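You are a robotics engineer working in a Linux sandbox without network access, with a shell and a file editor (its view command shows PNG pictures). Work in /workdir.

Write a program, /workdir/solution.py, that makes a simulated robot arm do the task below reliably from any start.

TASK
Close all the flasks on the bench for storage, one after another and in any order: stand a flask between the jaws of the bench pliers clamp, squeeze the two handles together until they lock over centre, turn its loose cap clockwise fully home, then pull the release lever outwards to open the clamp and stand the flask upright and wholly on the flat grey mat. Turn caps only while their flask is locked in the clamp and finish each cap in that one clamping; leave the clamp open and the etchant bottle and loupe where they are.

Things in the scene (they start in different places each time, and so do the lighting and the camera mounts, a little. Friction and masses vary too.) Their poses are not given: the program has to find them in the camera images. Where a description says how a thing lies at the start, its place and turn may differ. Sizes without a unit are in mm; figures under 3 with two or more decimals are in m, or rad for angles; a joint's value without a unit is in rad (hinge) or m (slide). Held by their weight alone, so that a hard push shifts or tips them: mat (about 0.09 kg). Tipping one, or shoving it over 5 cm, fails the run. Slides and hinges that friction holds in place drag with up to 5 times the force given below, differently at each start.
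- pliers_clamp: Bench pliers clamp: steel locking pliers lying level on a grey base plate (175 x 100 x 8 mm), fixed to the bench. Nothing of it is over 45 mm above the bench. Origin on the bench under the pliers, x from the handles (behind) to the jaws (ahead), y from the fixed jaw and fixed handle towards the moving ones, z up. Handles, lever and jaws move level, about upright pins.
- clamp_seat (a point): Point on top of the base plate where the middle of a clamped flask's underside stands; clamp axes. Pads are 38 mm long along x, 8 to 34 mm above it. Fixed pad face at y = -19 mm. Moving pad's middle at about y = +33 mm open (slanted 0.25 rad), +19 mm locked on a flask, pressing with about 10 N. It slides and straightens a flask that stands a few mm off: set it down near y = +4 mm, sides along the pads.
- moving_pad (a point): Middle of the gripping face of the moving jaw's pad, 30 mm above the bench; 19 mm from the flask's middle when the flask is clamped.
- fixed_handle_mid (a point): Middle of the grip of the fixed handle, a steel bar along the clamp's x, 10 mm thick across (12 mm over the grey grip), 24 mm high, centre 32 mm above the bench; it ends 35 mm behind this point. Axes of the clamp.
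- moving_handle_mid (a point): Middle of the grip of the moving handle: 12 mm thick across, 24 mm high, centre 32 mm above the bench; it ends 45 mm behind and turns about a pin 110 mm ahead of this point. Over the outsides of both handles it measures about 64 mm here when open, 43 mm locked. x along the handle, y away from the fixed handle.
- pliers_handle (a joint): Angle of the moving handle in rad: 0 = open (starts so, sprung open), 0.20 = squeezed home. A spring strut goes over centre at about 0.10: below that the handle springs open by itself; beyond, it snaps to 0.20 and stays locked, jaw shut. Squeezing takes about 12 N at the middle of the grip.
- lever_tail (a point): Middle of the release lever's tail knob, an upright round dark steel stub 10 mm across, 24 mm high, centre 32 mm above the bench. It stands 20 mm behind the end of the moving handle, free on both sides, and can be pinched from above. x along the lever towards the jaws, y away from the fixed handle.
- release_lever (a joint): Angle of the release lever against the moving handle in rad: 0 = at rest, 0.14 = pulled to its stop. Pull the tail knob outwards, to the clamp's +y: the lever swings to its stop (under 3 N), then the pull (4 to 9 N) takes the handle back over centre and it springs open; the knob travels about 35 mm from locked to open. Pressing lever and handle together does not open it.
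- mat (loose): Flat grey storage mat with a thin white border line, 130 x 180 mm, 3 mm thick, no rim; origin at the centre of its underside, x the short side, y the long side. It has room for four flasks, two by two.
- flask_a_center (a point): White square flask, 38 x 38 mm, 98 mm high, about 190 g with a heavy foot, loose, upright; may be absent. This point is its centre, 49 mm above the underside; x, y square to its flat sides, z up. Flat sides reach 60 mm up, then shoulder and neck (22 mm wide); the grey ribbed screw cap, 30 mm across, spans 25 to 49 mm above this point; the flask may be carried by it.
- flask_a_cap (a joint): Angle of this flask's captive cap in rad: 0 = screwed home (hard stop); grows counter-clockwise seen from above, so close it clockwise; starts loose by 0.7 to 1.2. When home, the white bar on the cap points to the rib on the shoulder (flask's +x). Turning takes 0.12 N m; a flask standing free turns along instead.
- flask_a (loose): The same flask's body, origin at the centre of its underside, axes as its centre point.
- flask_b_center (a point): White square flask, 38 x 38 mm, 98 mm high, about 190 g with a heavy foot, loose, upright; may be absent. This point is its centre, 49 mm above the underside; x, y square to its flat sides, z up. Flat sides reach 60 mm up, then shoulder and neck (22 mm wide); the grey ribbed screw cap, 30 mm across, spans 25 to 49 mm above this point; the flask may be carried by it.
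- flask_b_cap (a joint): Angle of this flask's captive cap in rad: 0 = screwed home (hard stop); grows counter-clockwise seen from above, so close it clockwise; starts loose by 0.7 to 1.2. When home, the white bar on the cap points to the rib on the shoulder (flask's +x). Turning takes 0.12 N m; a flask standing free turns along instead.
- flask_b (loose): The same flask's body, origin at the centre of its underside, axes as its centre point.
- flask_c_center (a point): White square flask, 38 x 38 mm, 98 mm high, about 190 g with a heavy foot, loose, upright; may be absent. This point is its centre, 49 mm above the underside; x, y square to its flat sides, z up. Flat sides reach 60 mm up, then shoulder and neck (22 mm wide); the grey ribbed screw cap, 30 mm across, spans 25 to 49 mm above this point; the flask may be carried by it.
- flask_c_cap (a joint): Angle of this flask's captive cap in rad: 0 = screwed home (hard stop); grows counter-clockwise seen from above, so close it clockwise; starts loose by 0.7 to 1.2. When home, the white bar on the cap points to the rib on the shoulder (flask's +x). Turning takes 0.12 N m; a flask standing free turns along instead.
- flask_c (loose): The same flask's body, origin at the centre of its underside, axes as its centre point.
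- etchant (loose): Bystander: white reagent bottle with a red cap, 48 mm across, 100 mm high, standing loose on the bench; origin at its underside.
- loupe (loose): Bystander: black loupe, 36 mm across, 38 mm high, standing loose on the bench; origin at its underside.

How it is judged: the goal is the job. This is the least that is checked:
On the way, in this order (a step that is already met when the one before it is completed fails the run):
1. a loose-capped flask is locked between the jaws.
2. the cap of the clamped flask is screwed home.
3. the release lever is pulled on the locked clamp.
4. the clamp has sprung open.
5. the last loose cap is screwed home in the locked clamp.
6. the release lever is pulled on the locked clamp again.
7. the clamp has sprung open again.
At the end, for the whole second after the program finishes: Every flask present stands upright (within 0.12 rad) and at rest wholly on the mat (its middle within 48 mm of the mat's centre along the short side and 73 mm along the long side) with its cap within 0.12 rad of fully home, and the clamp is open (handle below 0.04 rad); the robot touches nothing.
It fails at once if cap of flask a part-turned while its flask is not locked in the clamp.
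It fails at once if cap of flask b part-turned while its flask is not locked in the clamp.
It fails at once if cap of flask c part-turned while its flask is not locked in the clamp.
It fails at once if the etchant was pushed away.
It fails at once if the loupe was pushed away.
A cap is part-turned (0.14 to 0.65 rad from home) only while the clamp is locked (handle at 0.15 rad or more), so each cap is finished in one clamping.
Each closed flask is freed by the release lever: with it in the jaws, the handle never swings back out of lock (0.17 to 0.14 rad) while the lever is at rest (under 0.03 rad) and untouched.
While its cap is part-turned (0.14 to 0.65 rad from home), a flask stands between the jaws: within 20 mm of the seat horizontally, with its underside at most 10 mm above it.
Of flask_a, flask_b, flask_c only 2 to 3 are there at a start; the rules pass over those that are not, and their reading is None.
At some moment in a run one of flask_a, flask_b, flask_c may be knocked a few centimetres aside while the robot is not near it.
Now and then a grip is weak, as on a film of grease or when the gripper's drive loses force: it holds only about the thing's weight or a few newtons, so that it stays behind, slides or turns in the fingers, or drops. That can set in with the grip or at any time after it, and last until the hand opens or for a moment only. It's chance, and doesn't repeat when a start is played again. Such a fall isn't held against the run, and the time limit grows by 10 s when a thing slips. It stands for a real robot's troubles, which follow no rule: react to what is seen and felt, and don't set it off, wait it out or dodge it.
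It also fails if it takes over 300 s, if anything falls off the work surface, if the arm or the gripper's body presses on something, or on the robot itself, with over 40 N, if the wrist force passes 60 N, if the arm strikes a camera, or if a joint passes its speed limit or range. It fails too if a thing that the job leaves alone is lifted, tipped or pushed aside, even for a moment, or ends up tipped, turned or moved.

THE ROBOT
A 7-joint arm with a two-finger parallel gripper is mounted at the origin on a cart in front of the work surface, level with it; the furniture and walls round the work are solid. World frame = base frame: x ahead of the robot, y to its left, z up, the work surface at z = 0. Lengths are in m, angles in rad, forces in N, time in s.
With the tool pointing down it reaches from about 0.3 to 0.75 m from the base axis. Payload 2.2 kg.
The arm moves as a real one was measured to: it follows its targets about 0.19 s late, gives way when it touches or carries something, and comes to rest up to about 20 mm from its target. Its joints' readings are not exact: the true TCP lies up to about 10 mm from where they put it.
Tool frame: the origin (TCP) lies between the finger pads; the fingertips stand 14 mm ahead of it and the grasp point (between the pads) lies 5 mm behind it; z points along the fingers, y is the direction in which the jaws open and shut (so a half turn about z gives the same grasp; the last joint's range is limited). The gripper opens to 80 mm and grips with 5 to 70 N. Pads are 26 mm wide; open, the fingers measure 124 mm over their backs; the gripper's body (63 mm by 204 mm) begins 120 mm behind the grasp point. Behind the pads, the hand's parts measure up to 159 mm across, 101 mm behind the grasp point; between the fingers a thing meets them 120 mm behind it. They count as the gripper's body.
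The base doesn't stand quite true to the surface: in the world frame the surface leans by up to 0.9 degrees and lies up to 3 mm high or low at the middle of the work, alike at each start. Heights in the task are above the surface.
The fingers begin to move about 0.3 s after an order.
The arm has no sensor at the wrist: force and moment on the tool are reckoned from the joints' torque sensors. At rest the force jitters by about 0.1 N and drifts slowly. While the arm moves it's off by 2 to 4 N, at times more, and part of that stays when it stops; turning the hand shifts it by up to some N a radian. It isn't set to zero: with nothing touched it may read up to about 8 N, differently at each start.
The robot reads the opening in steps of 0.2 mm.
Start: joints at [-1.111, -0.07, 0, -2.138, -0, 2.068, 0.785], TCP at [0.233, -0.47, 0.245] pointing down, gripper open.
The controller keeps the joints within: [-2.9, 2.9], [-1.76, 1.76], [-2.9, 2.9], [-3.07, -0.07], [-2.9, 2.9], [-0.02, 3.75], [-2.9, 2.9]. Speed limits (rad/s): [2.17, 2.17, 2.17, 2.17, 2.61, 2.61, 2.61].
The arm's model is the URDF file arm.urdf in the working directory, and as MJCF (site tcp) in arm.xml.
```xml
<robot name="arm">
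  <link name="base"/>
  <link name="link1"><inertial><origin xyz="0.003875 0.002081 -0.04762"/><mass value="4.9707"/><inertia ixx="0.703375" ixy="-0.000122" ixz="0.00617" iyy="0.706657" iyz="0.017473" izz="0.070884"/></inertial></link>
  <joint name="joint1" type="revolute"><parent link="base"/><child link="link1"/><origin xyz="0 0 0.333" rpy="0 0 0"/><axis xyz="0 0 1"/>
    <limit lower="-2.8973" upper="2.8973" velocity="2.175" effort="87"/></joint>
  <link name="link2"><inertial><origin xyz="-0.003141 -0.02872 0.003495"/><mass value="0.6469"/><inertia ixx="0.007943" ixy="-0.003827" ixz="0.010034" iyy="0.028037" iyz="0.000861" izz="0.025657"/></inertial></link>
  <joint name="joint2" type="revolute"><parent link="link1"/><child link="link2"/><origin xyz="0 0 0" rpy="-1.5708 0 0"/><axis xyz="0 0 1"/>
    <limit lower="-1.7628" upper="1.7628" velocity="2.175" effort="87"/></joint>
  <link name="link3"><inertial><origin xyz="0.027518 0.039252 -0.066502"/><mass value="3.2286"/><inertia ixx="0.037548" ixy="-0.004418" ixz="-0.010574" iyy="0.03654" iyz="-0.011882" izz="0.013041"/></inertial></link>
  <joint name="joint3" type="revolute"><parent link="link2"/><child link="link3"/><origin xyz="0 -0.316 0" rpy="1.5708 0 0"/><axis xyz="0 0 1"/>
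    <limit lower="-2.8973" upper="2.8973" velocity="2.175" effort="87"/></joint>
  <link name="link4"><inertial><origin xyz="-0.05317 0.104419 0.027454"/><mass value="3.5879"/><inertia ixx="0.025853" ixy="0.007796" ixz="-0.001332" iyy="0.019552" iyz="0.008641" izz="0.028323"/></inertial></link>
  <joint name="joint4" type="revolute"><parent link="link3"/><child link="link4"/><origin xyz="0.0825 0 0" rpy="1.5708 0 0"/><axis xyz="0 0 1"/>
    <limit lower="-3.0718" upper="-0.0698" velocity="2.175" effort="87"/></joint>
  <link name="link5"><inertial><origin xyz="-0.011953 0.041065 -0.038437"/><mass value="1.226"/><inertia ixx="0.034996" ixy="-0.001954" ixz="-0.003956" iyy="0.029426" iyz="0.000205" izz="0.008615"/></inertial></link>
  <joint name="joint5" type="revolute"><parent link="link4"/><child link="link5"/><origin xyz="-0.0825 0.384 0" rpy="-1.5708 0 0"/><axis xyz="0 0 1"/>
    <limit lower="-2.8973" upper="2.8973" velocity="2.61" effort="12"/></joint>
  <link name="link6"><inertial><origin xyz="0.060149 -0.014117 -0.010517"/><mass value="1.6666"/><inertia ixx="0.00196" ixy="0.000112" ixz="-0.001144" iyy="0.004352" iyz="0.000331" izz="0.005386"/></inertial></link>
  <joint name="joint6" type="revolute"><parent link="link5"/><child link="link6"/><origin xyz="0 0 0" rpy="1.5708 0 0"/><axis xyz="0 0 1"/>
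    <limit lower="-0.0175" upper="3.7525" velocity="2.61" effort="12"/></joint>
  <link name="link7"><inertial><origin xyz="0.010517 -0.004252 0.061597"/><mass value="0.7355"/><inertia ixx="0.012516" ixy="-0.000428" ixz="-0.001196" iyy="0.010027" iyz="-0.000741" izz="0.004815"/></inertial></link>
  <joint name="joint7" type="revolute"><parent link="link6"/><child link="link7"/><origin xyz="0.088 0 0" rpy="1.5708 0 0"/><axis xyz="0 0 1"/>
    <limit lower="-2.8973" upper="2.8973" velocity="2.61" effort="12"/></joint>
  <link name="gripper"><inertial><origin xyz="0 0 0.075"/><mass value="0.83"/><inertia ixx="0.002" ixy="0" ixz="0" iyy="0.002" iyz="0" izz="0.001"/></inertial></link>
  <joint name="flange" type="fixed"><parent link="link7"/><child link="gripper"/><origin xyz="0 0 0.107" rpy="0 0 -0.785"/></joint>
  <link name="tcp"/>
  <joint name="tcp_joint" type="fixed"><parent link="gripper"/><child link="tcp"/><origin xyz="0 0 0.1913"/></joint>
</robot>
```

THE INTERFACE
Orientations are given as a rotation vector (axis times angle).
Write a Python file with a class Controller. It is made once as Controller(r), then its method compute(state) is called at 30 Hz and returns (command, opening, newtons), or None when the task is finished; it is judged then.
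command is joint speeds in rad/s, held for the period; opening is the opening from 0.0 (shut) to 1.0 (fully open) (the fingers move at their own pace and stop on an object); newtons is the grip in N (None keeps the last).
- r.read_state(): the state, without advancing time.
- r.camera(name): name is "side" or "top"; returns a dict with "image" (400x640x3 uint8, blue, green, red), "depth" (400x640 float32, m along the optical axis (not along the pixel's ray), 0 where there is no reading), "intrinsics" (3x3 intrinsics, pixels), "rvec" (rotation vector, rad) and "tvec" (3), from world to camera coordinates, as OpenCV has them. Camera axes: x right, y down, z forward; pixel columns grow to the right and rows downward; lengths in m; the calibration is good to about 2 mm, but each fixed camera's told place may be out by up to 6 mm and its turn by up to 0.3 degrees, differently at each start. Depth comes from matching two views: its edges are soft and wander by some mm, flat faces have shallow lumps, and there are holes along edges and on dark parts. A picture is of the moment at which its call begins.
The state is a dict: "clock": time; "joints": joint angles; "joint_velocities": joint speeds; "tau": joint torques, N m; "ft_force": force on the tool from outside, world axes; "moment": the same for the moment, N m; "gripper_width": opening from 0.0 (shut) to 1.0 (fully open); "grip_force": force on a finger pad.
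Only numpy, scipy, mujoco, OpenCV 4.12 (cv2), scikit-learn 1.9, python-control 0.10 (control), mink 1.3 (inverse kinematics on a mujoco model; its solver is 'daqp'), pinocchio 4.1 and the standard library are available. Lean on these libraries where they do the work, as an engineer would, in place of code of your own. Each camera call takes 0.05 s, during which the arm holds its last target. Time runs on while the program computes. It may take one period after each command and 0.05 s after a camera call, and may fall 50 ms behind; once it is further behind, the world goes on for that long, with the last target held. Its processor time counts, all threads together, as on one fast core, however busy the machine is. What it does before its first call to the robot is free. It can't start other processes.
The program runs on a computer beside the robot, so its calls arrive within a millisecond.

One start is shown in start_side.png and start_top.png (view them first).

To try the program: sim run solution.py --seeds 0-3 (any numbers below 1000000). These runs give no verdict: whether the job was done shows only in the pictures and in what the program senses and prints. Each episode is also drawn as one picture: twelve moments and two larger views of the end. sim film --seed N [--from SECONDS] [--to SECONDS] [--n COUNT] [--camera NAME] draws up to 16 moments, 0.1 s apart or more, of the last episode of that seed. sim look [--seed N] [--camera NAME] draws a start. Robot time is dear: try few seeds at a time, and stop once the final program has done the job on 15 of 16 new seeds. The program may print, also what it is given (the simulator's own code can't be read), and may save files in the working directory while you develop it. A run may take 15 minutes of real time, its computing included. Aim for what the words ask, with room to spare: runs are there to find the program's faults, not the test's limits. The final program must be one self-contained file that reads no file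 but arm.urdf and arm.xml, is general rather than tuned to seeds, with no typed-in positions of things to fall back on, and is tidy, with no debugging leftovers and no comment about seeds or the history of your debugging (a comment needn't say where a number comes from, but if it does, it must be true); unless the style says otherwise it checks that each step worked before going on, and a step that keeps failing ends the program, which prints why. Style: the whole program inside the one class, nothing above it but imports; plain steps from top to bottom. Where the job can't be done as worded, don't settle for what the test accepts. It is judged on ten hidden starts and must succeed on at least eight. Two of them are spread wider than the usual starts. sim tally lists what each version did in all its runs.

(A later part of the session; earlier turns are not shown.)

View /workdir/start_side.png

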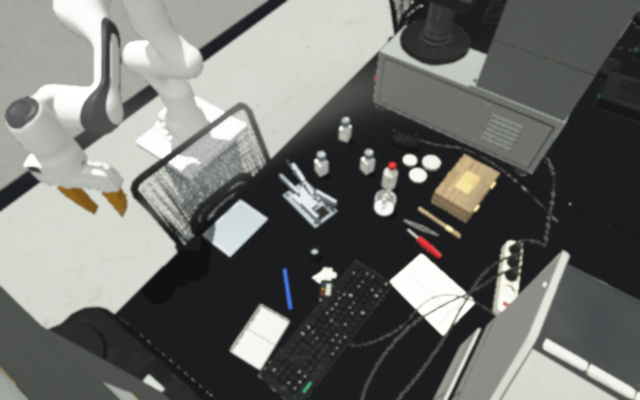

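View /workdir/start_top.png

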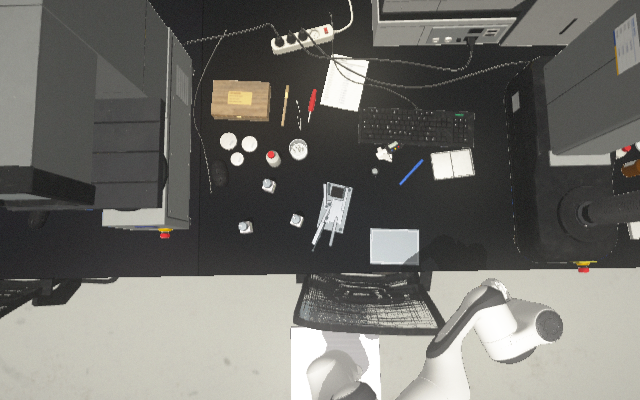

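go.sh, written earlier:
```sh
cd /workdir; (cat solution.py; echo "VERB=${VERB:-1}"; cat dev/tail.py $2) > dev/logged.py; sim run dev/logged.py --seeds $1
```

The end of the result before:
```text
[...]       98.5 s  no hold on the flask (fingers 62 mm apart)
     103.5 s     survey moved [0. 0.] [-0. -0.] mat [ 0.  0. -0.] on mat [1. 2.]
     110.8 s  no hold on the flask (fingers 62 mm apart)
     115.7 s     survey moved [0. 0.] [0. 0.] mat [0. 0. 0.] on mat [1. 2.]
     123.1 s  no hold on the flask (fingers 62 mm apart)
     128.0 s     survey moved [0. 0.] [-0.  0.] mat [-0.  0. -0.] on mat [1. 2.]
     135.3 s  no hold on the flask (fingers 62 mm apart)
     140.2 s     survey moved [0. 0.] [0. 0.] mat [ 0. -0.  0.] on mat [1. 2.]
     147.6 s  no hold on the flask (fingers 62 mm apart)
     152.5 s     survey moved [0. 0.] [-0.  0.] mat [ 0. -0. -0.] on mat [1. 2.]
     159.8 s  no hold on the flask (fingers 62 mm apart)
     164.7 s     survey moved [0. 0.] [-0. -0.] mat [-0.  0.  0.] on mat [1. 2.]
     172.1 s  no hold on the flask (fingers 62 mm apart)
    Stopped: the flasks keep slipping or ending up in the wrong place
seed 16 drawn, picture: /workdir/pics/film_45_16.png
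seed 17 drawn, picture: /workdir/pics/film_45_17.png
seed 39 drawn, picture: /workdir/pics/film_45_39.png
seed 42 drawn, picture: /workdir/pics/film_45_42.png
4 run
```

```bash
cd /workdir; f=$(sim film --seed 39 --from 93 --to 99 --n 4 | awk '{print $2}'); cp $f pics/w.png; cat > dev/t.py <<'E'
from lg import *
import glob,mujoco
from pl import m,D
L,_=load(35786)
for l in [l for l in L if 93<l['clock']<99][::12]:print(round(l['clock'],1),l['hand'].round(3),l['goal'].round(3),l['ft_force'].round(1))
D.qpos[:]=l['joints'];mujoco.mj_kinematics(m,D);print(D.xpos.round(3))
P=np.vstack([cloud(p[2]).reshape(-1,3) for p in pickle.load(open('data/p35786_91.pkl','rb'))[0]]);P=P[(P[:,1]>.3)&(P[:,1]<.7)&(P[:,0]>.2)&(P[:,0]<.9)&(P[:,2]>.03)];P=P[np.argsort(P[:,2])]
fig,ax=plt.subplots(1,3,figsize=(21,8));plt.colorbar(ax[0].scatter(P[:,1],P[:,0],c=P[:,2],s=1,cmap='turbo'));plt.colorbar(ax[1].scatter(P[:,1],P[:,2],c=P[:,0],s=1,cmap='turbo'));k=P[:,1]<.5;ax[2].scatter(P[k,0],P[k,2],c=P[k,1],s=1)
for a in ax:a.grid()
plt.tight_layout();plt.savefig('pics/v.png',dpi=80)
E
python3 dev/t.py
```

View /workdir/pics/w.png

View /workdir/pics/v.png

```text
93.0 [ 0.338 -0.209  0.18  -0.316] [ 0.351 -0.154  0.176 -0.342] [-3.1 -0.1 -1.8]
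93.4 [ 0.376 -0.037  0.165 -0.397] [ 0.392  0.026  0.162 -0.422] [-4.2  2.7 -1.2]
93.8 [ 0.418  0.141  0.153 -0.478] [ 0.43   0.199  0.149 -0.5  ] [-4.3  0.4 -1.8]
94.2 [ 0.453  0.296  0.143 -0.543] [ 0.461  0.336  0.138 -0.561] [-3.1  1.6 -1.7]
94.6 [ 0.475  0.397  0.133 -0.588] [ 0.48   0.417  0.132 -0.597] [-4.3  1.  -0.9]
95.0 [ 0.485  0.441  0.131 -0.607] [ 0.486  0.445  0.13  -0.61 ] [-3.   2.1  0.1]
95.4 [ 0.487  0.446  0.13  -0.609] [ 0.486  0.446  0.125 -0.61 ] [-2.   2.4 -0.6]
95.8 [ 0.489  0.448  0.126 -0.61 ] [ 0.486  0.446  0.115 -0.61 ] [-5.1  0.5  7.2]
96.2 [ 0.489  0.449  0.126 -0.61 ] [ 0.486  0.446  0.115 -0.61 ] [-4.7 -0.4 13.2]
96.6 [ 0.489  0.448  0.126 -0.61 ] [ 0.486  0.446  0.115 -0.61 ] [-5.6 -0.3 18.7]
97.0 [ 0.489  0.449  0.125 -0.61 ] [ 0.486  0.446  0.115 -0.61 ] [-3.   1.1 19.8]
97.4 [ 0.489  0.449  0.125 -0.61 ] [ 0.486  0.446  0.115 -0.61 ] [-2.5  1.6 19.3]
97.8 [ 0.489  0.448  0.125 -0.612] [ 0.486  0.446  0.115 -0.61 ] [ 1.1  5.2 17.5]
98.2 [ 0.488  0.448  0.126 -0.612] [ 0.486  0.446  0.115 -0.61 ] [ 0.6  4.7 17.3]
98.7 [ 0.484  0.444  0.128 -0.612] [ 0.486  0.446  0.115 -0.61 ] [ 2.1  4.8 14.3]
[[0.    0.    0.   ]
 [0.    0.    0.333]
 [0.    0.    0.333]
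 [0.1   0.09  0.619]
 [0.155 0.14  0.584]
 [0.426 0.385 0.44 ]
 [0.426 0.385 0.44 ]
 [0.492 0.444 0.439]
 [0.491 0.444 0.332]]
```

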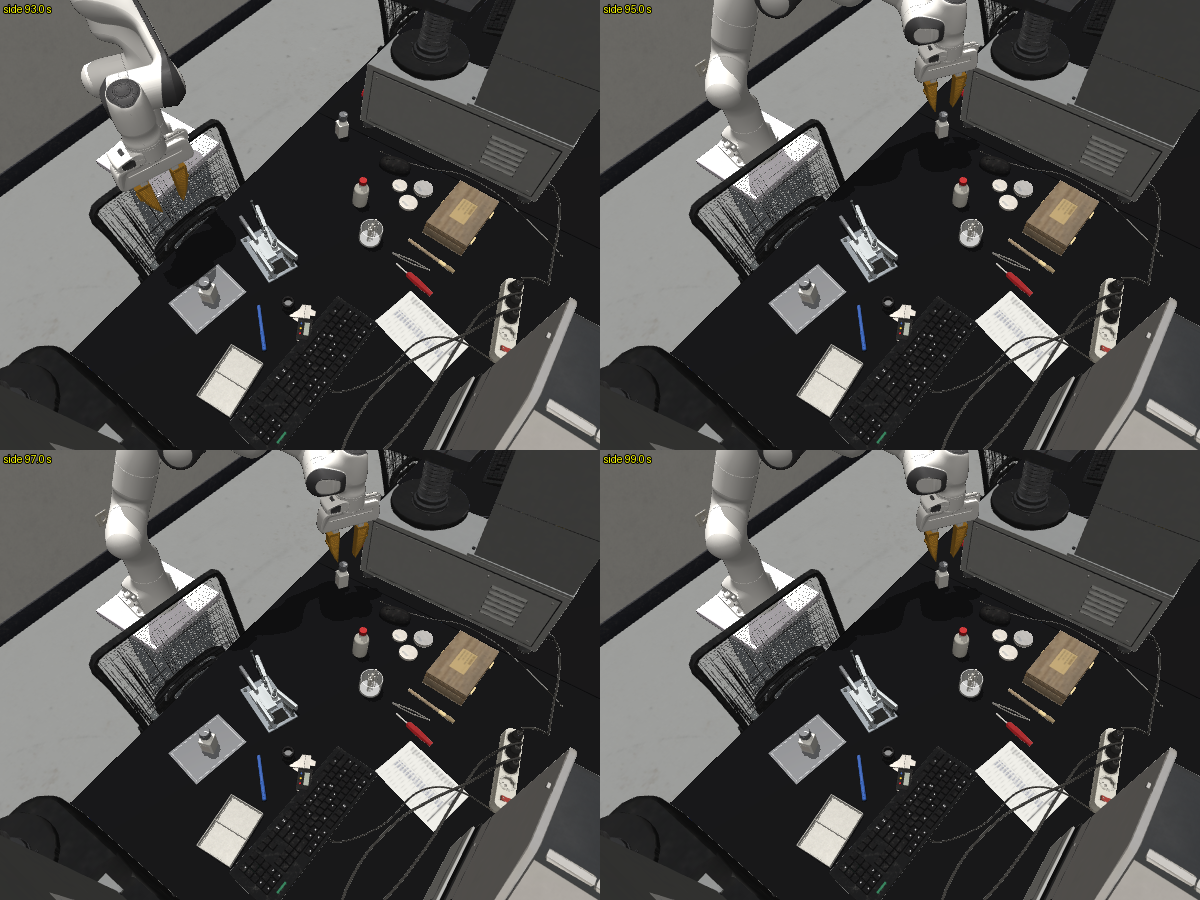

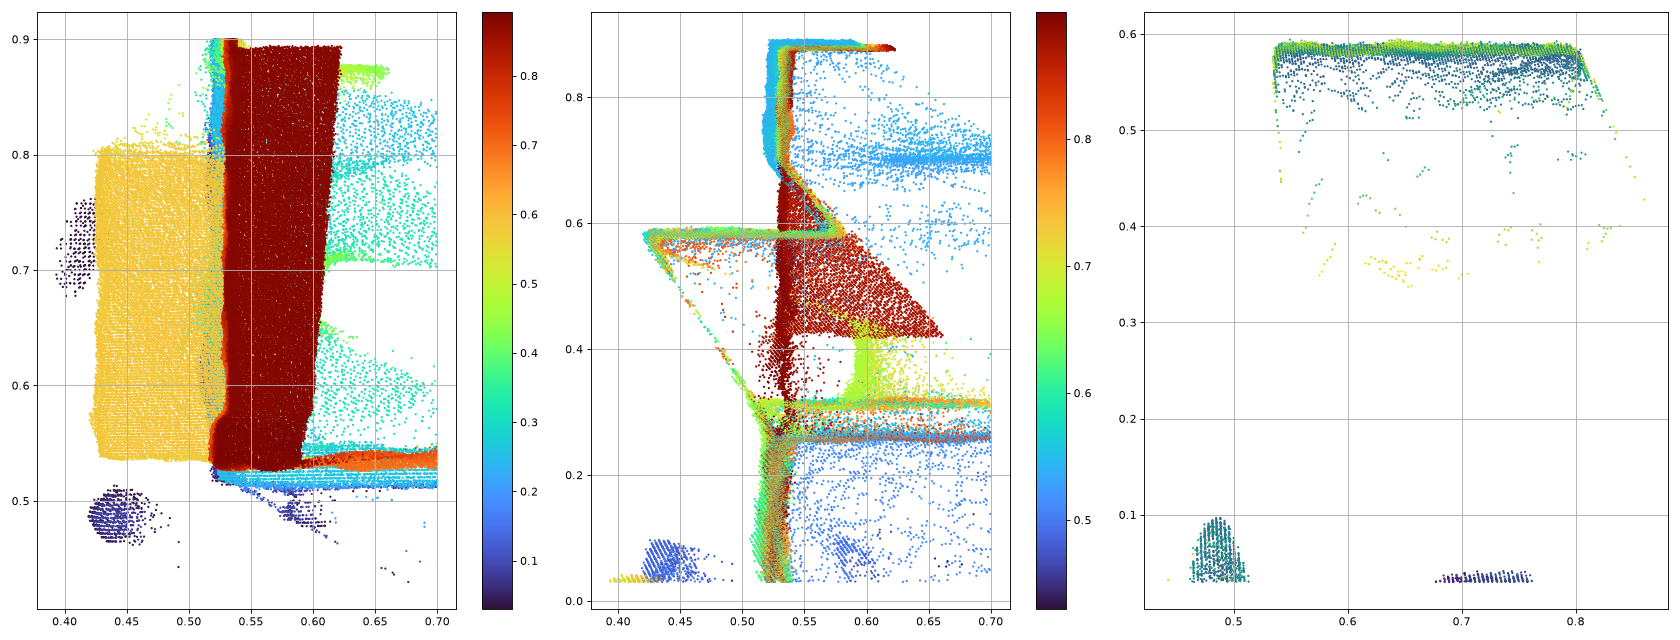

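```bash
cd /workdir; PYTHONPATH=dev python3 - <<'E'
from ed import Ed
e=Ed()
e.rep('''        self.scenery = np.maximum(np.nan_to_num(top.points[..., 2], nan=0.03), 0)  # heights without the flasks
        for flask in self.flasks:
            self.scenery[tuple(self.window(top, self.flask_shape(), flask.pose, 3).T[::-1])] = 0
''','''        self.map_scenery(top, side)
''')
e.rep('''    @staticmethod
    def bar(''','''    def map_scenery(self, top, side):
        """Note the top view's heights without the flasks, and what is tall enough to meet the hand's body."""
        self.scenery = np.maximum(np.nan_to_num(top.points[..., 2], nan=0.03), 0)
        for flask in self.flasks:
            columns, rows = self.window(top, self.flask_shape(), flask.pose, 3).T
            self.scenery[rows, columns] = 0
        points = np.vstack([top.points, side.points]).reshape(-1, 3)
        points = points[(points[:, 2] > 0.17) & (points[:, 2] < 0.28) & (points[:, 0] > 0.37)]  # ahead of the arm itself
        cells, counts = np.unique(np.round(points[:, :2] / 0.01), axis=0, return_counts=True)
        self.furniture = cells[counts >= 4] * 0.01

    @staticmethod
    def bar(''')
e.fn('grip_yaw','''
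    def clearance(self, points, spot, yaw, half_size):
        """How far points stay outside a rectangle at a spot; 25 mm counts as plenty."""
        return np.min((np.abs((points - spot[:2]) @ self.turn(yaw)) - half_size).max(1), initial=0.025)

    def grip_yaw(self, flask, step=np.pi / 2):
        """(clearance, yaw) of the roomiest grip among the hand's yaws at multiples of step from the flask's."""
        if self.in_jaws(flask.pose):
            return np.inf, self.on_clamp(self.SEAT, 0)[3]
        tall = self.tall[np.linalg.norm(self.tall - flask.pose[:2], axis=1) > 0.04]
        yaws = [self.easy_yaw(flask.pose + (0, 0, turn)) for turn in np.arange(0, 3, step)]
        return max((min(self.clearance(tall, flask.pose, yaw, self.FINGERS_HALF_SIZE),
                        self.clearance(self.furniture, flask.pose, yaw, self.BODY_HALF_SIZE)) - 0.001 * abs(yaw), yaw)
                   for yaw in yaws)
''')
e.rep("        yaw = self.grip_yaw(flask)\n","        _, yaw = self.grip_yaw(flask)\n")
e.rep("    CLEAR_Z = 0.13\n","""    CLEAR_Z = 0.13

    # The hand seen from above: its open fingers at the height of a cap, and its body.
    FINGERS_HALF_SIZE = (0.015, 0.055)
    BODY_HALF_SIZE = (0.036, 0.106)
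""")
e.rep("room = min(1, between, 0.7 + 2.5 * cdist([spot], handles).min())","room = min(1, between, 0.7 + 2.5 * cdist([spot], handles).min(),\n                       0.7 + 20 * self.clearance(self.furniture, spot, yaw, self.BODY_HALF_SIZE))")
e.rep("clear of the other flasks, away","clear of flasks and furniture, away")
e.rep('''        return spots[np.argmin(''','''        spots = spots[KDTree(self.furniture).query(spots)[0] > 0.15]
        return spots[np.argmin(''')
e.rep("spots[cdist(spots, self.tall).min(1, initial=1) > 0.075]","spots[KDTree(self.tall).query(spots)[0] > 0.075]")
e.rep("from scipy.spatial.distance","from scipy.spatial import KDTree\nfrom scipy.spatial.distance")
e.fn('job','''
    def job(self):
        self.start_servo()
        self.find_everything()
        yield from self.calibrate_hand()
        for _ in range(len(self.flasks) + 2 * self.TRIES):
            yield from self.survey()
            if self.next_flask() is None:  # see that they also stay where they are
                yield from self.wait(2)
                yield from self.survey()
            flask = self.next_flask()
            if flask is None:
                self.say("all flasks are closed and on the mat, and the clamp is open")
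                return
            if flask.lying:
                yield from self.stand_up(flask)
            elif self.leans_on_jaw(flask.pose):
                yield from self.tip_into_jaws(flask)
            elif self.grip_yaw(flask)[0] < 0:
                yield from self.bring_into_the_open(flask)
            elif flask.closed or (yield from self.close_in_clamp(flask)):
                yield from self.carry(flask, self.place_on_mat(flask))
        raise self.GiveUp("a flask keeps slipping or cannot be brought to its place")

    def close_in_clamp(self, flask):
        """Clamp a flask, turn its cap home and free it again. False if it did not get that far."""
        if not (yield from self.carry(flask, self.on_clamp(self.SEAT_OPEN, self.PLATE_TOP))):
            return False
        yield from self.lock_clamp()
        flask.pose = self.on_clamp(self.SEAT, 0)[[0, 1, 3]]
        flask.closed = yield from self.close_cap()
        yield from self.open_clamp()
        return flask.closed
''')
e.rep('''    def stand_up(''','''    def bring_into_the_open(self, flask):
        """Move a flask that is too hemmed in for a square grip to a free spot, by its cap."""
        self.say("moving a hemmed-in flask into the open")
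        _, yaw = self.grip_yaw(flask, step=np.pi / 12)
        spot, cap = self.free_spot(flask.pose), self.CAP_Z - self.PLATE_TOP
        self.gap = 0.046
        yield from self.travel((*flask.pose[:2], self.CLEAR_Z, yaw), within=0.002)
        if (yield from self.reach_down(self.ground(flask.pose) + cap)):
            yield from self.grip(30)
            height = self.carrying_height(flask, spot) + cap
            if not (yield from self.move(self.at_height(height), speed=0.05, until=self.dropped)):
                yield from self.move((*spot, height, yaw), speed=0.1, within=0.002, until=self.dropped)
            yield from self.touch_down(cap - 0.02, until=self.dropped)
            flask.pose = self.hand()[[0, 1, 3]]
        yield from self.set_fingers(0.046)

    def stand_up(''')
e.rep("yield from self.move(pose, speed=0.12, within=within)","yield from self.move(pose, speed=0.12, within=within, until=self.blocked)")
e.save()
E
cat > dev/hem.py <<'E'
    once=True
    def grip_yaw(s,f,step=np.pi/2):
        r=super().grip_yaw(f,step);print('   grip',f.pose.round(3),np.round(r,3),len(s.furniture))
        if s.once and f.pose[1]>.3:s.once=False;return -1,r[1]
        return r
E
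VERB=0 bash dev/go.sh 39,34 dev/hem.py | grep -vE 'clamp (locked|open)$'; cat solution.py
```

```text
seed 39: ran (139.41 s, 0.56 s of it while the program computed)
  peaks (forces smoothed over 0.04 s; joint_speed as a share of its limit): {'wrist_N': 13.26, 'joint_speed': 0.59}
  printed:
       0.0 s  found the clamp, the mat and 2 flasks
    log 35786
    cal [ 0.485  0.289  0.06  -0.988] [ 4.2 -1.9] 0.1
    cal [ 0.669 -0.024  0.06  -0.964] [-0.1 -3.5] 1.8
    cal [ 0.408 -0.12   0.06  -0.634] [ 1.  -1.4] 2.6
      24.1 s     survey moved [-0.  0.] [0. 0.] mat [0. 0. 3.] on mat 
       grip [0.482 0.13  0.188] [0.025 0.188] 1326
       grip [0.482 0.13  0.188] [0.025 0.188] 1326
      50.1 s  cap home after 1.10 rad
       grip [ 0.636 -0.129 -0.366] [   inf -0.366] 1326
      70.6 s     survey moved [0. 0.] [-0. -0.] mat [-0.  0. -0.] on mat [-28. -46.]
       grip [ 0.486  0.446 -0.611] [0.024 0.96 ] 1326
      70.6 s  moving a hemmed-in flask into the open
       grip [ 0.486  0.446 -0.611] [0.024 0.698] 1326
      86.5 s     survey moved [0. 0.] [-0.  1.] mat [-0.  0.  0.] on mat [-28. -46.]
       grip [ 0.545  0.37  -0.602] [ 0.024 -0.602] 1326
       grip [ 0.545  0.37  -0.602] [ 0.024 -0.602] 1326
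     115.1 s  cap home after 1.13 rad
       grip [ 0.636 -0.129 -0.366] [   inf -0.366] 1326
     135.5 s     survey moved [0. 0.] [0. 0.] mat [-0.  0. -1.] on mat [-28. -47.] [ 30. -46.]
     137.8 s     survey moved [0. 0.] [0. 0.] mat [ 0. -0. -0.] on mat [-28. -47.] [ 30. -46.]
     137.8 s  all flasks are closed and on the mat, and the clamp is open
seed 34: ran (142.37 s, 0.46 s of it while the program computed)
  peaks (forces smoothed over 0.04 s; joint_speed as a share of its limit): {'wrist_N': 13.01, 'joint_speed': 0.69}
  printed:
       0.0 s  found the clamp, the mat and 2 flasks
    log 38862
    cal [ 0.493  0.24   0.06  -0.953] [6.3 4.8] 0.3
    cal [ 0.701  0.028  0.06  -1.018] [5.1 0.8] 1.5
    cal [ 0.424  0.072  0.06  -0.792] [5.5 3.5] 1.4
      24.6 s     survey moved [-0.  0.] [0. 0.] mat [ 0.  0. -0.] on mat 
       grip [ 0.562  0.307 -0.81 ] [0.024 0.761] 1382
      24.6 s  moving a hemmed-in flask into the open
       grip [ 0.562  0.307 -0.81 ] [ 0.025 -0.024] 1382
      39.6 s     survey moved [1. 5.] [ 0. -0.] mat [-0. -0. -0.] on mat 
       grip [0.638 0.266 0.745] [ 0.024 -0.826] 1382
       grip [0.638 0.266 0.745] [ 0.024 -0.826] 1382
      66.4 s  cap home after 1.35 rad
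       grip [0.676 0.129 0.205] [  inf 0.205] 1382
      88.9 s     survey moved [0. 0.] [-0.  0.] mat [ 0. -0.  1.] on mat [-28. -47.]
       grip [ 0.432  0.311 -0.493] [ 0.025 -0.493] 1382
       grip [ 0.432  0.311 -0.493] [ 0.025 -0.493] 1382
     116.0 s  cap home after 1.28 rad
       grip [0.676 0.129 0.205] [  inf 0.205] 1382
     138.5 s     survey moved [0. 0.] [0. 0.] mat [ 0. -0. -2.] on mat [-28. -46.] [ 30. -46.]
     140.8 s     survey moved [13. -5.] [0. 0.] mat [-0. -0. -0.] on mat [-17. -54.] [ 30. -46.]
     140.8 s  all flasks are closed and on the mat, and the clamp is open
seed 34 drawn, picture: /workdir/pics/film_47_34.png
seed 39 drawn, picture: /workdir/pics/film_47_39.png
2 run
from collections import deque
from itertools import product
from types import SimpleNamespace

import cv2
import mink
import mujoco
import numpy as np
from scipy import ndimage
from scipy.interpolate import RBFInterpolator
from scipy.optimize import least_squares, linear_sum_assignment
from scipy.spatial import KDTree
from scipy.spatial.distance import cdist
from scipy.spatial.transform import Rotation
from scipy.special import ndtr
from sklearn.cluster import KMeans


class Controller:
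    """Closes every flask in the bench pliers clamp and stores it on the mat.

    Places are given in the bench frame: the world as the top camera sees it, levelled so that
    the bench is z = 0. A thing's pose is (x, y, yaw); the hand's pose is (x, y, z, yaw) of the
    point between the fingertips. The steps are generators that yield once per control period.
    """

    class GiveUp(Exception):
        """A step kept failing."""

    DT = 1 / 30
    TRIES = 4
    HOME_TORQUE = 0.7  # N m; a cap drags with 0.6 at most, so more than this is its hard stop

    # Points of the clamp, measured from the middle of its base plate.
    SEAT = (0.058, -0.001)
    SEAT_OPEN = (0.058, 0.003)
    HANDLES_OPEN = (-0.105, 0.013)
    HANDLES_LOCKED = (-0.105, 0.001)
    KNOB_LOCKED = (-0.176, 0.008)
    KNOB_PULLED = (-0.175, 0.047)
    PLATE_TOP = 0.008
    PLIERS_TOP = 0.024
    MAT_TOP = 0.003

    # Heights of the fingertips: on a flask's body (above its underside), and above the bench.
    BODY_GRIP = 0.043
    CAP_Z = 0.081
    HANDLE_Z = 0.025
    CLEAR_Z = 0.13

    # The hand seen from above: its open fingers at the height of a cap, and its body.
    FINGERS_HALF_SIZE = (0.015, 0.055)
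    BODY_HALF_SIZE = (0.036, 0.106)

    PARK = (0.28, -0.47, 0.2, -0.2)  # the arm hides nothing from the cameras here
    REACH = ((0.30, 0.84), (-0.56, 0.50))  # the part of the bench that is searched
    CELL = 0.004

    # How the arm follows its targets, fitted to its recorded motion.
    JOINT_STIFFNESS = (40, 30, 50, 25, 35, 25, 10)
    JOINT_DAMPING = (5.4, 7.0, 6.2, 6.0, 3.4, 2.5, 1.27)
    JOINT_FRICTION = (0.75, 0.94, 0.65, 0.64, 0.8, 0.63, 0.37)
    TOOL_STIFFNESS = (380, 380, 380, 15, 15, 15)
    TOOL_DAMPING = (35, 35, 35, 2, 2, 2)

    def __init__(self, r):
        self.r = r
        model = mujoco.MjModel.from_xml_path("arm.xml")
        self.arm = mink.Configuration(model)
        self.tool_task = mink.FrameTask("tcp", "site", position_cost=1, orientation_cost=1)
        self.elbow_task = mink.PostureTask(model, cost=[0, 0, 0.1, 0, 0, 0, 0])
        self.elbow_task.set_target(np.zeros(7))
        self.grid = np.stack(np.meshgrid(*(np.arange(*span, self.CELL) for span in self.REACH), indexing="ij"), -1)
        self.arm_error = lambda places: np.zeros((1, 3))
        self.corrections = {"top": np.eye(4), "side": np.eye(4)}
        self.gap, self.newtons = 0.08, 20
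        self.second_looks = 3
        self.steps = self.job()

    def compute(self, state):
        self.state = state
        try:
            return next(self.steps, None)
        except self.GiveUp as reason:
            print(f"Stopped: {reason}")
            return None

    def say(self, text):
        print(f"{self.state['clock']:6.1f} s  {text}")

    # ---------------------------------------------------------------- the job

    def job(self):
        self.start_servo()
        self.find_everything()
        yield from self.calibrate_hand()
        for _ in range(len(self.flasks) + 2 * self.TRIES):
            yield from self.survey()
            if self.next_flask() is None:  # see that they also stay where they are
                yield from self.wait(2)
                yield from self.survey()
            flask = self.next_flask()
            if flask is None:
                self.say("all flasks are closed and on the mat, and the clamp is open")
                return
            if flask.lying:
                yield from self.stand_up(flask)
            elif self.leans_on_jaw(flask.pose):
                yield from self.tip_into_jaws(flask)
            elif self.grip_yaw(flask)[0] < 0:
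                yield from self.bring_into_the_open(flask)
            elif flask.closed or (yield from self.close_in_clamp(flask)):
                yield from self.carry(flask, self.place_on_mat(flask))
        raise self.GiveUp("a flask keeps slipping or cannot be brought to its place")

    def close_in_clamp(self, flask):
        """Clamp a flask, turn its cap home and free it again. False if it did not get that far."""
        if not (yield from self.carry(flask, self.on_clamp(self.SEAT_OPEN, self.PLATE_TOP))):
            return False
        yield from self.lock_clamp()
        flask.pose = self.on_clamp(self.SEAT, 0)[[0, 1, 3]]
        flask.closed = yield from self.close_cap()
        yield from self.open_clamp()
        return flask.closed

    def find_everything(self):
        """Level both cameras on the bench, find the things, and make the cameras agree on them."""
        for name in self.corrections:
            self.corrections[name] = self.levelling(self.look(name))
        top, side = self.look("top"), self.look("side")
        self.clamp = self.find(top, self.clamp_shape(), 2 * np.pi, "clamp")
        self.mat = self.find(top, self.mat_shape(), np.pi, "mat")
        self.flasks = [SimpleNamespace(pose=pose, closed=False, lying=False, glimpse=np.nan)
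                       for pose in self.find_flasks(top)]
        if not 2 <= len(self.flasks) <= 3:
            raise self.GiveUp(f"expected two or three flasks but see {len(self.flasks)}")
        self.corrections["side"] = self.alignment(side) @ self.corrections["side"]
        self.map_bench(top)
        self.map_scenery(top, side)
        self.say(f"found the clamp, the mat and {len(self.flasks)} flasks")

    def calibrate_hand(self):
        """Learn how far the joints' readings misplace the fingertips: z by touch, x and y by sight."""
        eye = self.look("side", 1).eye
        places, errors = [], []
        for near in (np.mean([flask.pose for flask in self.flasks], 0),
                     self.on_clamp(self.SEAT, 0), self.on_clamp(self.KNOB_LOCKED, 0)):
            x, y = self.free_spot(near)
            yaw = np.arctan2(eye[1] - y, eye[0] - x)
            self.gap = 0.0
            yield from self.travel((x, y, self.CLEAR_Z, yaw))
            yield from self.move((x, y, 0.03, yaw))
            if not (yield from self.touch_down(-0.035)):
                raise self.GiveUp("did not feel the bench under the fingertips")
            height_error = self.hand()[2]
            self.gap = 0.03
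            yield from self.move((x, y, height_error + 0.06, yaw), within=0.002)
            yield from self.wait_for_fingers()
            hand = self.hand() - (0, 0, height_error, 0)
            seen = self.find_fingers(hand)
            if seen is not None:
                places.append(seen)
                errors.append((*(hand[:2] - seen), height_error))
        if len(places) < 2:
            raise self.GiveUp("the side camera does not see the fingers")
        yield from self.rise()
        self.arm_error = RBFInterpolator(places, errors, kernel="gaussian", epsilon=1.5, smoothing=0.005, degree=0)
        self.goal[:3] -= self.arm_error([self.goal[:2]])[0]

    def survey(self):
        """See that the clamp is open and where the mat and the flasks are now."""
        top = yield from self.stand_back_and_look()
        if not self.clamp_is_open(top):
            yield from self.open_clamp()
            top = yield from self.stand_back_and_look()
        self.mat = self.fit(top, self.mat_shape(), self.mat).x
        for _ in range(self.TRIES):
            standing = self.find_flasks(top)
            seen = standing + (self.find_lying(top) if len(standing) < len(self.flasks) else [])
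            if len(seen) >= len(self.flasks):
                break
            yield from self.wait(0.5)
            top = self.look("top")
        else:
            raise self.GiveUp("a flask is nowhere to be seen")
        self.map_bench(top)
        side = self.look("side", 2)
        moved = cdist([flask.pose[:2] for flask in self.flasks], [pose[:2] for pose in seen])
        for i, j in zip(*linear_sum_assignment(np.sqrt(moved))):
            flask = self.flasks[i]
            lying = j >= len(standing)
            # On the mat, where the flask was put is more exact than where it is seen.
            if lying or flask.lying or moved[i, j] > 0.013 or not self.on_mat(flask.pose, 0.032):
                flask.pose, flask.lying = seen[j], lying
            flask.glimpse = self.glimpse(side, flask)

    def stand_back_and_look(self):
        yield from self.travel(self.PARK, within=0.01)
        return self.look("top")

    def next_flask(self):
        """Of the flasks not yet closed and stored: one that crowds the handles, else the one nearest the jaws."""
        def rank(flask):
            x, y = self.in_clamp_axes(flask.pose)
            return not (-0.23 < x < -0.06 and abs(y) < 0.12), np.hypot(x - self.SEAT[0], y)

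        waiting = [flask for flask in self.flasks if flask.lying or not flask.closed or not self.on_mat(flask.pose, 0.028)]
        return min(waiting, key=rank, default=None)

    def carry(self, flask, place):
        """Take a flask by its flat sides and stand it at place (x, y, z, yaw). False if it did not get there."""
        if not (yield from self.take_hold(flask)):
            return False
        height = self.carrying_height(flask, place) + self.BODY_GRIP
        if (yield from self.move(self.at_height(height), speed=0.05, until=self.slipping)):
            self.say("the flask slipped as it was lifted")
        elif (yield from self.move((*place[:2], height, place[3]), speed=0.14, within=0.001, until=self.slipping)):
            self.say("the flask slipped on the way")
            yield from self.wait(0.2)
            refuge = min(self.free_spot(self.goal), place[:2], flask.pose[:2],
                         key=lambda spot: np.linalg.norm(spot - self.goal[:2]))
            hanging = 0.04 if self.width() < 0.035 else 0.0
            if not (yield from self.move(self.at_height(height + hanging), until=self.dropped)):
                yield from self.move((*refuge, *self.goal[2:]), speed=0.1, within=0.002, until=self.dropped)
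        yield from self.touch_down(self.BODY_GRIP - 0.02, until=self.dropped)
        hand = self.hand()
        flask.pose = hand[[0, 1, 3]]
        held = self.width() > 0.035
        yield from self.set_fingers(0.056)
        return held and np.linalg.norm(hand[:2] - place[:2]) < 0.005 and hand[2] - place[2] < self.BODY_GRIP + 0.009

    def take_hold(self, flask):
        """Grip a standing flask by two flat sides; if it feels too wide, turn the hand until it is square."""
        _, yaw = self.grip_yaw(flask)
        self.gap = 0.062
        yield from self.travel((*flask.pose[:2], 0.115, yaw), within=0.002)
        side = self.look("side", 2)
        if self.second_looks and any(self.glimpse(side, other) < other.glimpse - 0.012 for other in self.flasks):
            self.say("a flask has moved since it was last seen")
            self.second_looks -= 1
            return False
        flask.glimpse = np.nan
        if (yield from self.reach_down(self.ground(flask.pose) + self.BODY_GRIP)):
            yield from self.grip(30)
            skew = min((self.width() - 0.038) / 0.033, 0.5)
            for turn in (skew, -skew, np.pi / 4):
                if self.width() < 0.041 or self.in_jaws(flask.pose):
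                    break
                yield from self.set_fingers(0.066)
                yield from self.move((*self.goal[:3], yaw + turn), within=0.002)
                yield from self.grip(30)
            if self.width() < 0.043 and not self.slipping():
                return True
        self.say(f"no hold on the flask (fingers {self.width() * 1000:.0f} mm apart)")
< truncated lines 308-621 >
..., 42), self.bar((-7, 32), jaw_end, 11, 16, 42)]

    def mat_shape(self):
        return [self.bar((-65, 0), (65, 0), 180, 0, 3)]

    def flask_shape(self):
        cap = [(0.015 * np.cos(a), 0.015 * np.sin(a), z) for a in np.arange(12) * np.pi / 6 for z in (0.074, 0.098)]
        return [self.bar((-19, 0), (19, 0), 38, 0, 60), np.array(cap)]

    def lying_shape(self):
        """A flask on its side, cap towards +x, with the origin 40 mm from its foot."""
        return [part[:, ::-1] + (-0.04, 0, 0.019) for part in self.flask_shape()]

    def silhouette(self, view, shape, pose, pixels):
        """How much of each pixel is covered by a shape standing at a pose."""
        inside = []
        for part in shape:
            corners = self.pixels(view, np.c_[part[:, :2] @ self.turn(pose[2]).T + pose[:2], part[:, 2]])
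            hull = corners[cv2.convexHull(np.float32(corners), returnPoints=False)[:, 0]]
            normals = (np.roll(hull, -1, 0) - hull)[:, ::-1] * (-1, 1)
            normals /= np.linalg.norm(normals, axis=1, keepdims=True)
            inside.append((normals @ pixels.T - (hull * normals).sum(1)[:, None]).min(0))
        return ndtr(np.max(inside, 0) / view.blur)

    def window(self, view, shape, pose, margin):
        """The pixels (column, row) of a box around a shape."""
        corners = np.vstack(shape)
        corners = self.pixels(view, np.c_[corners[:, :2] @ self.turn(pose[2]).T + pose[:2], corners[:, 2]])
        low = np.maximum(corners.min(0) - margin, 0).astype(int)
        high = np.minimum(corners.max(0) + margin + 1, view.dark.shape[::-1]).astype(int)
        return np.mgrid[low[0]:high[0], low[1]:high[1]].reshape(2, -1).T

    def fit(self, view, shape, guess, margin=5):
        """Refine a pose until the shape's silhouette matches the picture."""
        pixels = self.window(view, shape, guess, margin)
        seen = view.bright[pixels[:, 1], pixels[:, 0]]
        return least_squares(lambda pose: self.silhouette(view, shape, pose, pixels) - seen, guess,
                             x_scale=(0.003, 0.003, 0.1), loss="soft_l1", f_scale=0.3, ftol=1e-5, max_nfev=30)

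    def find(self, top, shape, period, name):
        """Find a low, bright thing anywhere on the bench by its outline."""
        picture = self.from_above(top, top.bright * ~(top.points[..., 2] < -0.05))
        half = 45
        picture = np.pad(picture, half)
        best, guess = 0, None
        for yaw in np.arange(-period / 2, period / 2, 0.1):
            parts = np.zeros((len(shape), 2 * half + 1, 2 * half + 1), np.float32)
            for mask, part in zip(parts, shape):
                cells = np.int32(np.round(part[:, :2] @ self.turn(yaw).T / self.CELL + half))
                cv2.fillConvexPoly(mask, cv2.convexHull(cells[:, ::-1].copy()), 1)
            rim = cv2.dilate(parts.max(0), np.ones((7, 7))) - parts.max(0)
            around, *within = (cv2.matchTemplate(picture, mask / mask.sum(), cv2.TM_CCORR) for mask in (rim, *parts))
            score = np.min(within, 0) - around
            if score.max() > best:
                best, guess = score.max(), np.array([*self.grid.reshape(-1, 2)[score.argmax()], yaw])
        if best < 0.5:
            raise self.GiveUp(f"cannot find the {name}")
        return self.fit(top, shape, guess).x

    def tall_things(self, top):
        """Points and colours of each bright, narrow thing about 10 cm tall; two that touch are split."""
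        height = top.points[..., 2]
        blobs, count = ndimage.label(top.near & (height > 0.06), np.ones((3, 3)))
        for blob in (blobs == label for label in range(1, count + 1)):
            points, colours = top.points[blob], top.image[blob]
            if not 20 < len(points) < 400 or points[:, 2].max() > 0.16 or top.dark[blob].mean() > 0.7:
                continue
            parts = np.zeros(len(points))
            if cdist(points[:, :2], points[:, :2]).max() > 0.07:
                parts = KMeans(2, n_init=3, random_state=0).fit_predict(points[:, :2])
            for part in (parts == label for label in np.unique(parts)):
                if points[part, 2].max() > 0.082:
                    yield points[part], colours[part]

    def find_flasks(self, top):
        """Poses of the standing flasks. A tall thing with a red cap is noted as a bottle to keep clear of."""
        poses, self.bottles = [], []
        for points, colours in self.tall_things(top):
            ray = np.average(points, 0, points[:, 2] - 0.06) - top.eye
            middle = (top.eye + ray * (0.07 - top.eye[2]) / ray[2])[:2]  # soft depth blends cap and shoulder
            if np.sum(colours[:, 2] - colours[:, 1] > 60) > 8:
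                self.bottles.append(middle)
            elif self.over_clamp(middle):  # on a bright ground there is no outline to fit
                poses.append(np.array([*middle, self.clamp[2]]))
            elif self.on_mat(middle, -0.025):
                poses.append(np.array([*middle, self.mat[2]]))
            else:
                fits = [self.fit(top, self.flask_shape(), np.array([*middle, yaw])) for yaw in (-0.5, 0.02, 0.5)]
                poses.append(min(fits, key=lambda fit: fit.cost).x)
        return poses

    def find_lying(self, top):
        """Poses of toppled flasks: the low, bright mounds that were not there at the start."""
        height = np.nan_to_num(top.points[..., 2])
        risen = ndimage.median_filter(height - self.scenery, 3)
        blobs, count = ndimage.label(top.near & ~top.dark & (risen > 0.015))
        poses = []
        for blob in (blobs == label for label in range(1, count + 1)):
            if blob.sum() > 90 and height[blob].max() < 0.082:
                view = SimpleNamespace(**{**vars(top), "bright": top.bright * ndimage.binary_dilation(blob)})
                middle = top.points[blob & (height > 0)][:, :2].mean(0)
                fits = [self.fit(view, self.lying_shape(), np.array([*middle, yaw]), 16) for yaw in np.arange(0.1, 6.3, 0.8)]
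                poses.append(min(fits, key=lambda fit: fit.cost).x)
        return poses

    def glimpse(self, side, flask):
        """The height of what the side camera sees where the flask's middle should be; it falls if the flask goes."""
        column, row = np.round(self.pixels(side, np.array([*flask.pose[:2], 0.04]))).astype(int)
        heights = side.points[row - 3:row + 4, column - 2:column + 3, 2]
        return np.nanmean(heights) if np.isfinite(heights).any() else np.nan

    def find_fingers(self, hand):
        """Where (x, y) the side camera sees the orange fingertips, given their height; None if it does not."""
        side = self.look("side", 2)
        orange = self.coverage(side.image[..., 2] - side.image[..., 0], 50)
        inner = self.width() / 2
        shape = [np.array([(edge * half_width, sign * (inner + t), hand[2] + z)
                           for half_width, thickness, z in ((0.013, 0.0025, 0), (0.015, 0.0346, 0.07))
                           for edge in (-1, 1) for t in (0, thickness)]) for sign in (-1, 1)]
        place = hand[:2]
        for _ in range(3):
            pixels = self.window(side, [part[:4] for part in shape], (*place, hand[3]), 6)
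            seen = orange[pixels[:, 1], pixels[:, 0]]
            fit = least_squares(lambda xy: self.silhouette(side, shape, (*xy, hand[3]), pixels) - seen, place, x_scale=0.003)
            place = fit.x
        good = np.linalg.norm(place - hand[:2]) < 0.035 and np.sum(fit.fun ** 2) < 0.1 * np.sum(seen ** 2)
        return place if good else None

    def clamp_is_open(self, view):
        """Whether the moving handle's end is seen where it stands when open rather than when locked."""
        def brightness(locked):
            corners = self.clamp_shape(locked)[2]
            tops = np.linspace(corners[[1, 3]].mean(0), corners[[5, 7]].mean(0), 30)[1:7]
            tops[:, :2] = tops[:, :2] @ self.turn(self.clamp[2]).T + self.clamp[:2]
            return ndimage.map_coordinates(view.bright, self.pixels(view, tops).T[::-1], order=1).mean()

        return brightness(False) > brightness(True)

    # ---------------------------------------------------------------- feeling and gripping

    def width(self):
        """The gap between the pads; the fingers bend by about 0.1 mm for each newton of grip."""
        return self.state["gripper_width"] * 0.08 + self.state["grip_force"] * 0.0001

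    def slipping(self):
        """Whether the flask's flat sides have slid out of the fingers, or the grip has all but gone."""
        return self.width() < 0.035 or self.state["grip_force"] < 4

    def dropped(self):
        return self.width() < 0.018

    def blocked(self):
        """Whether something stops the hand on its way down."""
        wanted, got = self.trail[-5][0], self.trail[-1][1]
        return got - wanted > 0.004 and self.trail[-4][1] - got < 0.0005

    def wait_for_fingers(self):
        yield from self.wait(0.5, firm=False)
        widths = deque(maxlen=5)
        for _ in range(60):
            widths.append(self.width())
            if len(widths) == widths.maxlen and np.ptp(widths) < 0.0003:
                return
            yield from self.tick(firm=False)

    def grip(self, newtons):
        self.gap, self.newtons = 0.0, newtons
        yield from self.wait_for_fingers()

    def set_fingers(self, gap):
        self.gap = gap
        yield from self.wait_for_fingers()

    def reach_down(self, z):
        """Lower the hand to a height. False if something is in the way."""
        return not (yield from self.move(self.at_height(z), speed=0.06, within=0.0015, until=self.blocked))

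    def touch_down(self, lowest, until=lambda: False):
        """Go down slowly until something stops the hand, then stop pressing. False if nothing does."""
        while self.goal[2] > lowest and not until():
            self.goal[2] -= 0.03 * self.DT
            yield from self.tick()
            if self.blocked():
                self.trim = self.trail[0][2]
                yield from self.move(self.at_height(self.hand()[2]), firm=False)
                return True
        return False

    # ---------------------------------------------------------------- moving

    def at_height(self, z):
        return np.array([*self.goal[:2], z, self.goal[3]])

    def rise(self):
        if self.goal[2] < self.CLEAR_Z - 0.005:
            yield from self.move(self.at_height(self.CLEAR_Z), speed=0.12)

    def travel(self, pose, within=None):
        """Go up, across above everything on the bench, and down to a pose."""
        yield from self.rise()
        yield from self.move((*pose[:2], max(pose[2], self.CLEAR_Z), pose[3]))
        yield from self.move(pose, speed=0.12, within=within, until=self.blocked)

    def move(self, pose, speed=0.25, within=None, until=lambda: False, firm=True):
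        """Move in a straight line and, if asked, settle to within a distance. True if until() ended it."""
        start, way = self.goal.copy(), np.array(pose) - self.goal
        length, turn = np.linalg.norm(way[:3]), abs(way[3])
        count = int(np.ceil(max(length / speed, 2 * np.cbrt(length), 1.4 * np.sqrt(turn), turn / 0.8) / self.DT))
        for i in range(1, count + 1):
            step = start + way * np.polyval((6, -15, 10, 0, 0, 0), i / count) - self.goal
            self.goal += step
            yield from self.tick(firm)
            if until():
                for braking in (0.8, 0.6, 0.4, 0.2):
                    self.goal += braking * step
                    yield from self.tick(firm=False)
                return True
        for _ in range(75 if within else 0):
            if np.linalg.norm((self.hand() - self.goal)[:3]) < within and np.abs(self.state["joint_velocities"]).max() < 0.04:
                break
            yield from self.tick(firm)
            if until():
                return True
        return False

    def wait(self, seconds, firm=True):
        for _ in range(round(seconds / self.DT)):
            yield from self.tick(firm)

    def hand(self):
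        """The hand's pose now."""
        self.arm.update(self.state["joints"])
        tool = self.arm.get_transform_frame_to_world("tcp", "site").as_matrix()
        tips = tool[:3, 3] + 0.014 * tool[:3, 2]
        return np.array([*(tips - self.arm_error([self.goal[:2]])[0]), np.arctan2(tool[1, 0], tool[0, 0])])

    def start_servo(self):
        self.target = self.state["joints"].copy()
        self.plan = deque([self.target] * 6, maxlen=6)
        self.sent = deque([self.target] * 3, maxlen=3)
        self.trim = np.zeros(7)
        self.goal = np.zeros(4)
        self.goal = self.hand()
        self.plan.extend([self.joints_for(self.goal)] * 6)
        self.trail = deque([(self.goal[2], self.goal[2], self.trim)] * 10, maxlen=10)

    def joints_for(self, pose):
        rotation = Rotation.from_euler("xz", (np.pi, pose[3])).as_matrix()
        tcp = pose[:3] + self.arm_error([pose[:2]])[0] - 0.014 * rotation[:, 2]
        self.tool_task.set_target(mink.SE3.from_rotation_and_translation(mink.SO3.from_matrix(rotation), tcp))
        self.arm.update(self.plan[-1])
        for _ in range(2):
            self.arm.integrate_inplace(mink.solve_ik(self.arm, [self.tool_task, self.elbow_task], 1, "daqp", 1e-4), 1)
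        return self.arm.q

    def tick(self, firm=True):
        """One control period towards self.goal.

        The arm acts like a spring to its target, so the target leads the plan by the torque that the
        motion needs. When firm, an integral trim also takes out the error that is left; otherwise the
        arm keeps its give.
        """
        self.plan.append(self.joints_for(self.goal))
        before, now, after = list(self.plan)[-3:]
        speed, acceleration = (after - before) / (2 * self.DT), (after - 2 * now + before) / self.DT ** 2
        jacobian = self.arm.get_frame_jacobian("tcp", "site")
        stiffness = np.diag(self.JOINT_STIFFNESS) + jacobian.T @ np.diag(self.TOOL_STIFFNESS) @ jacobian
        damping = np.diag(self.JOINT_DAMPING) + jacobian.T @ np.diag(self.TOOL_DAMPING) @ jacobian
        error = (self.plan[1] - self.state["joints"]) * firm  # against the plan that is due now
        self.trim = np.clip(self.trim + 3 * self.DT * stiffness @ error, -10, 10)
        friction = 0.9 * np.tanh((speed + 5 * error) / 0.01) * self.JOINT_FRICTION
        torque = self.arm.get_inertia_matrix() @ acceleration + damping @ speed + friction + self.trim
        speeds = np.clip((now + 0.4 * error + np.linalg.solve(stiffness, torque) - self.target) / self.DT, -1.9, 1.9)
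        self.target = self.target + speeds * self.DT
        self.sent.append(self.target)
        yield speeds, self.gap / 0.08, self.newtons
        drive = stiffness @ (self.sent[0] - self.state["joints"]) - damping @ self.state["joint_velocities"]
        self.twist = drive[6]  # clockwise torque of the last joint, its own friction included
        self.trail.append((self.goal[2], self.hand()[2], self.trim))
```

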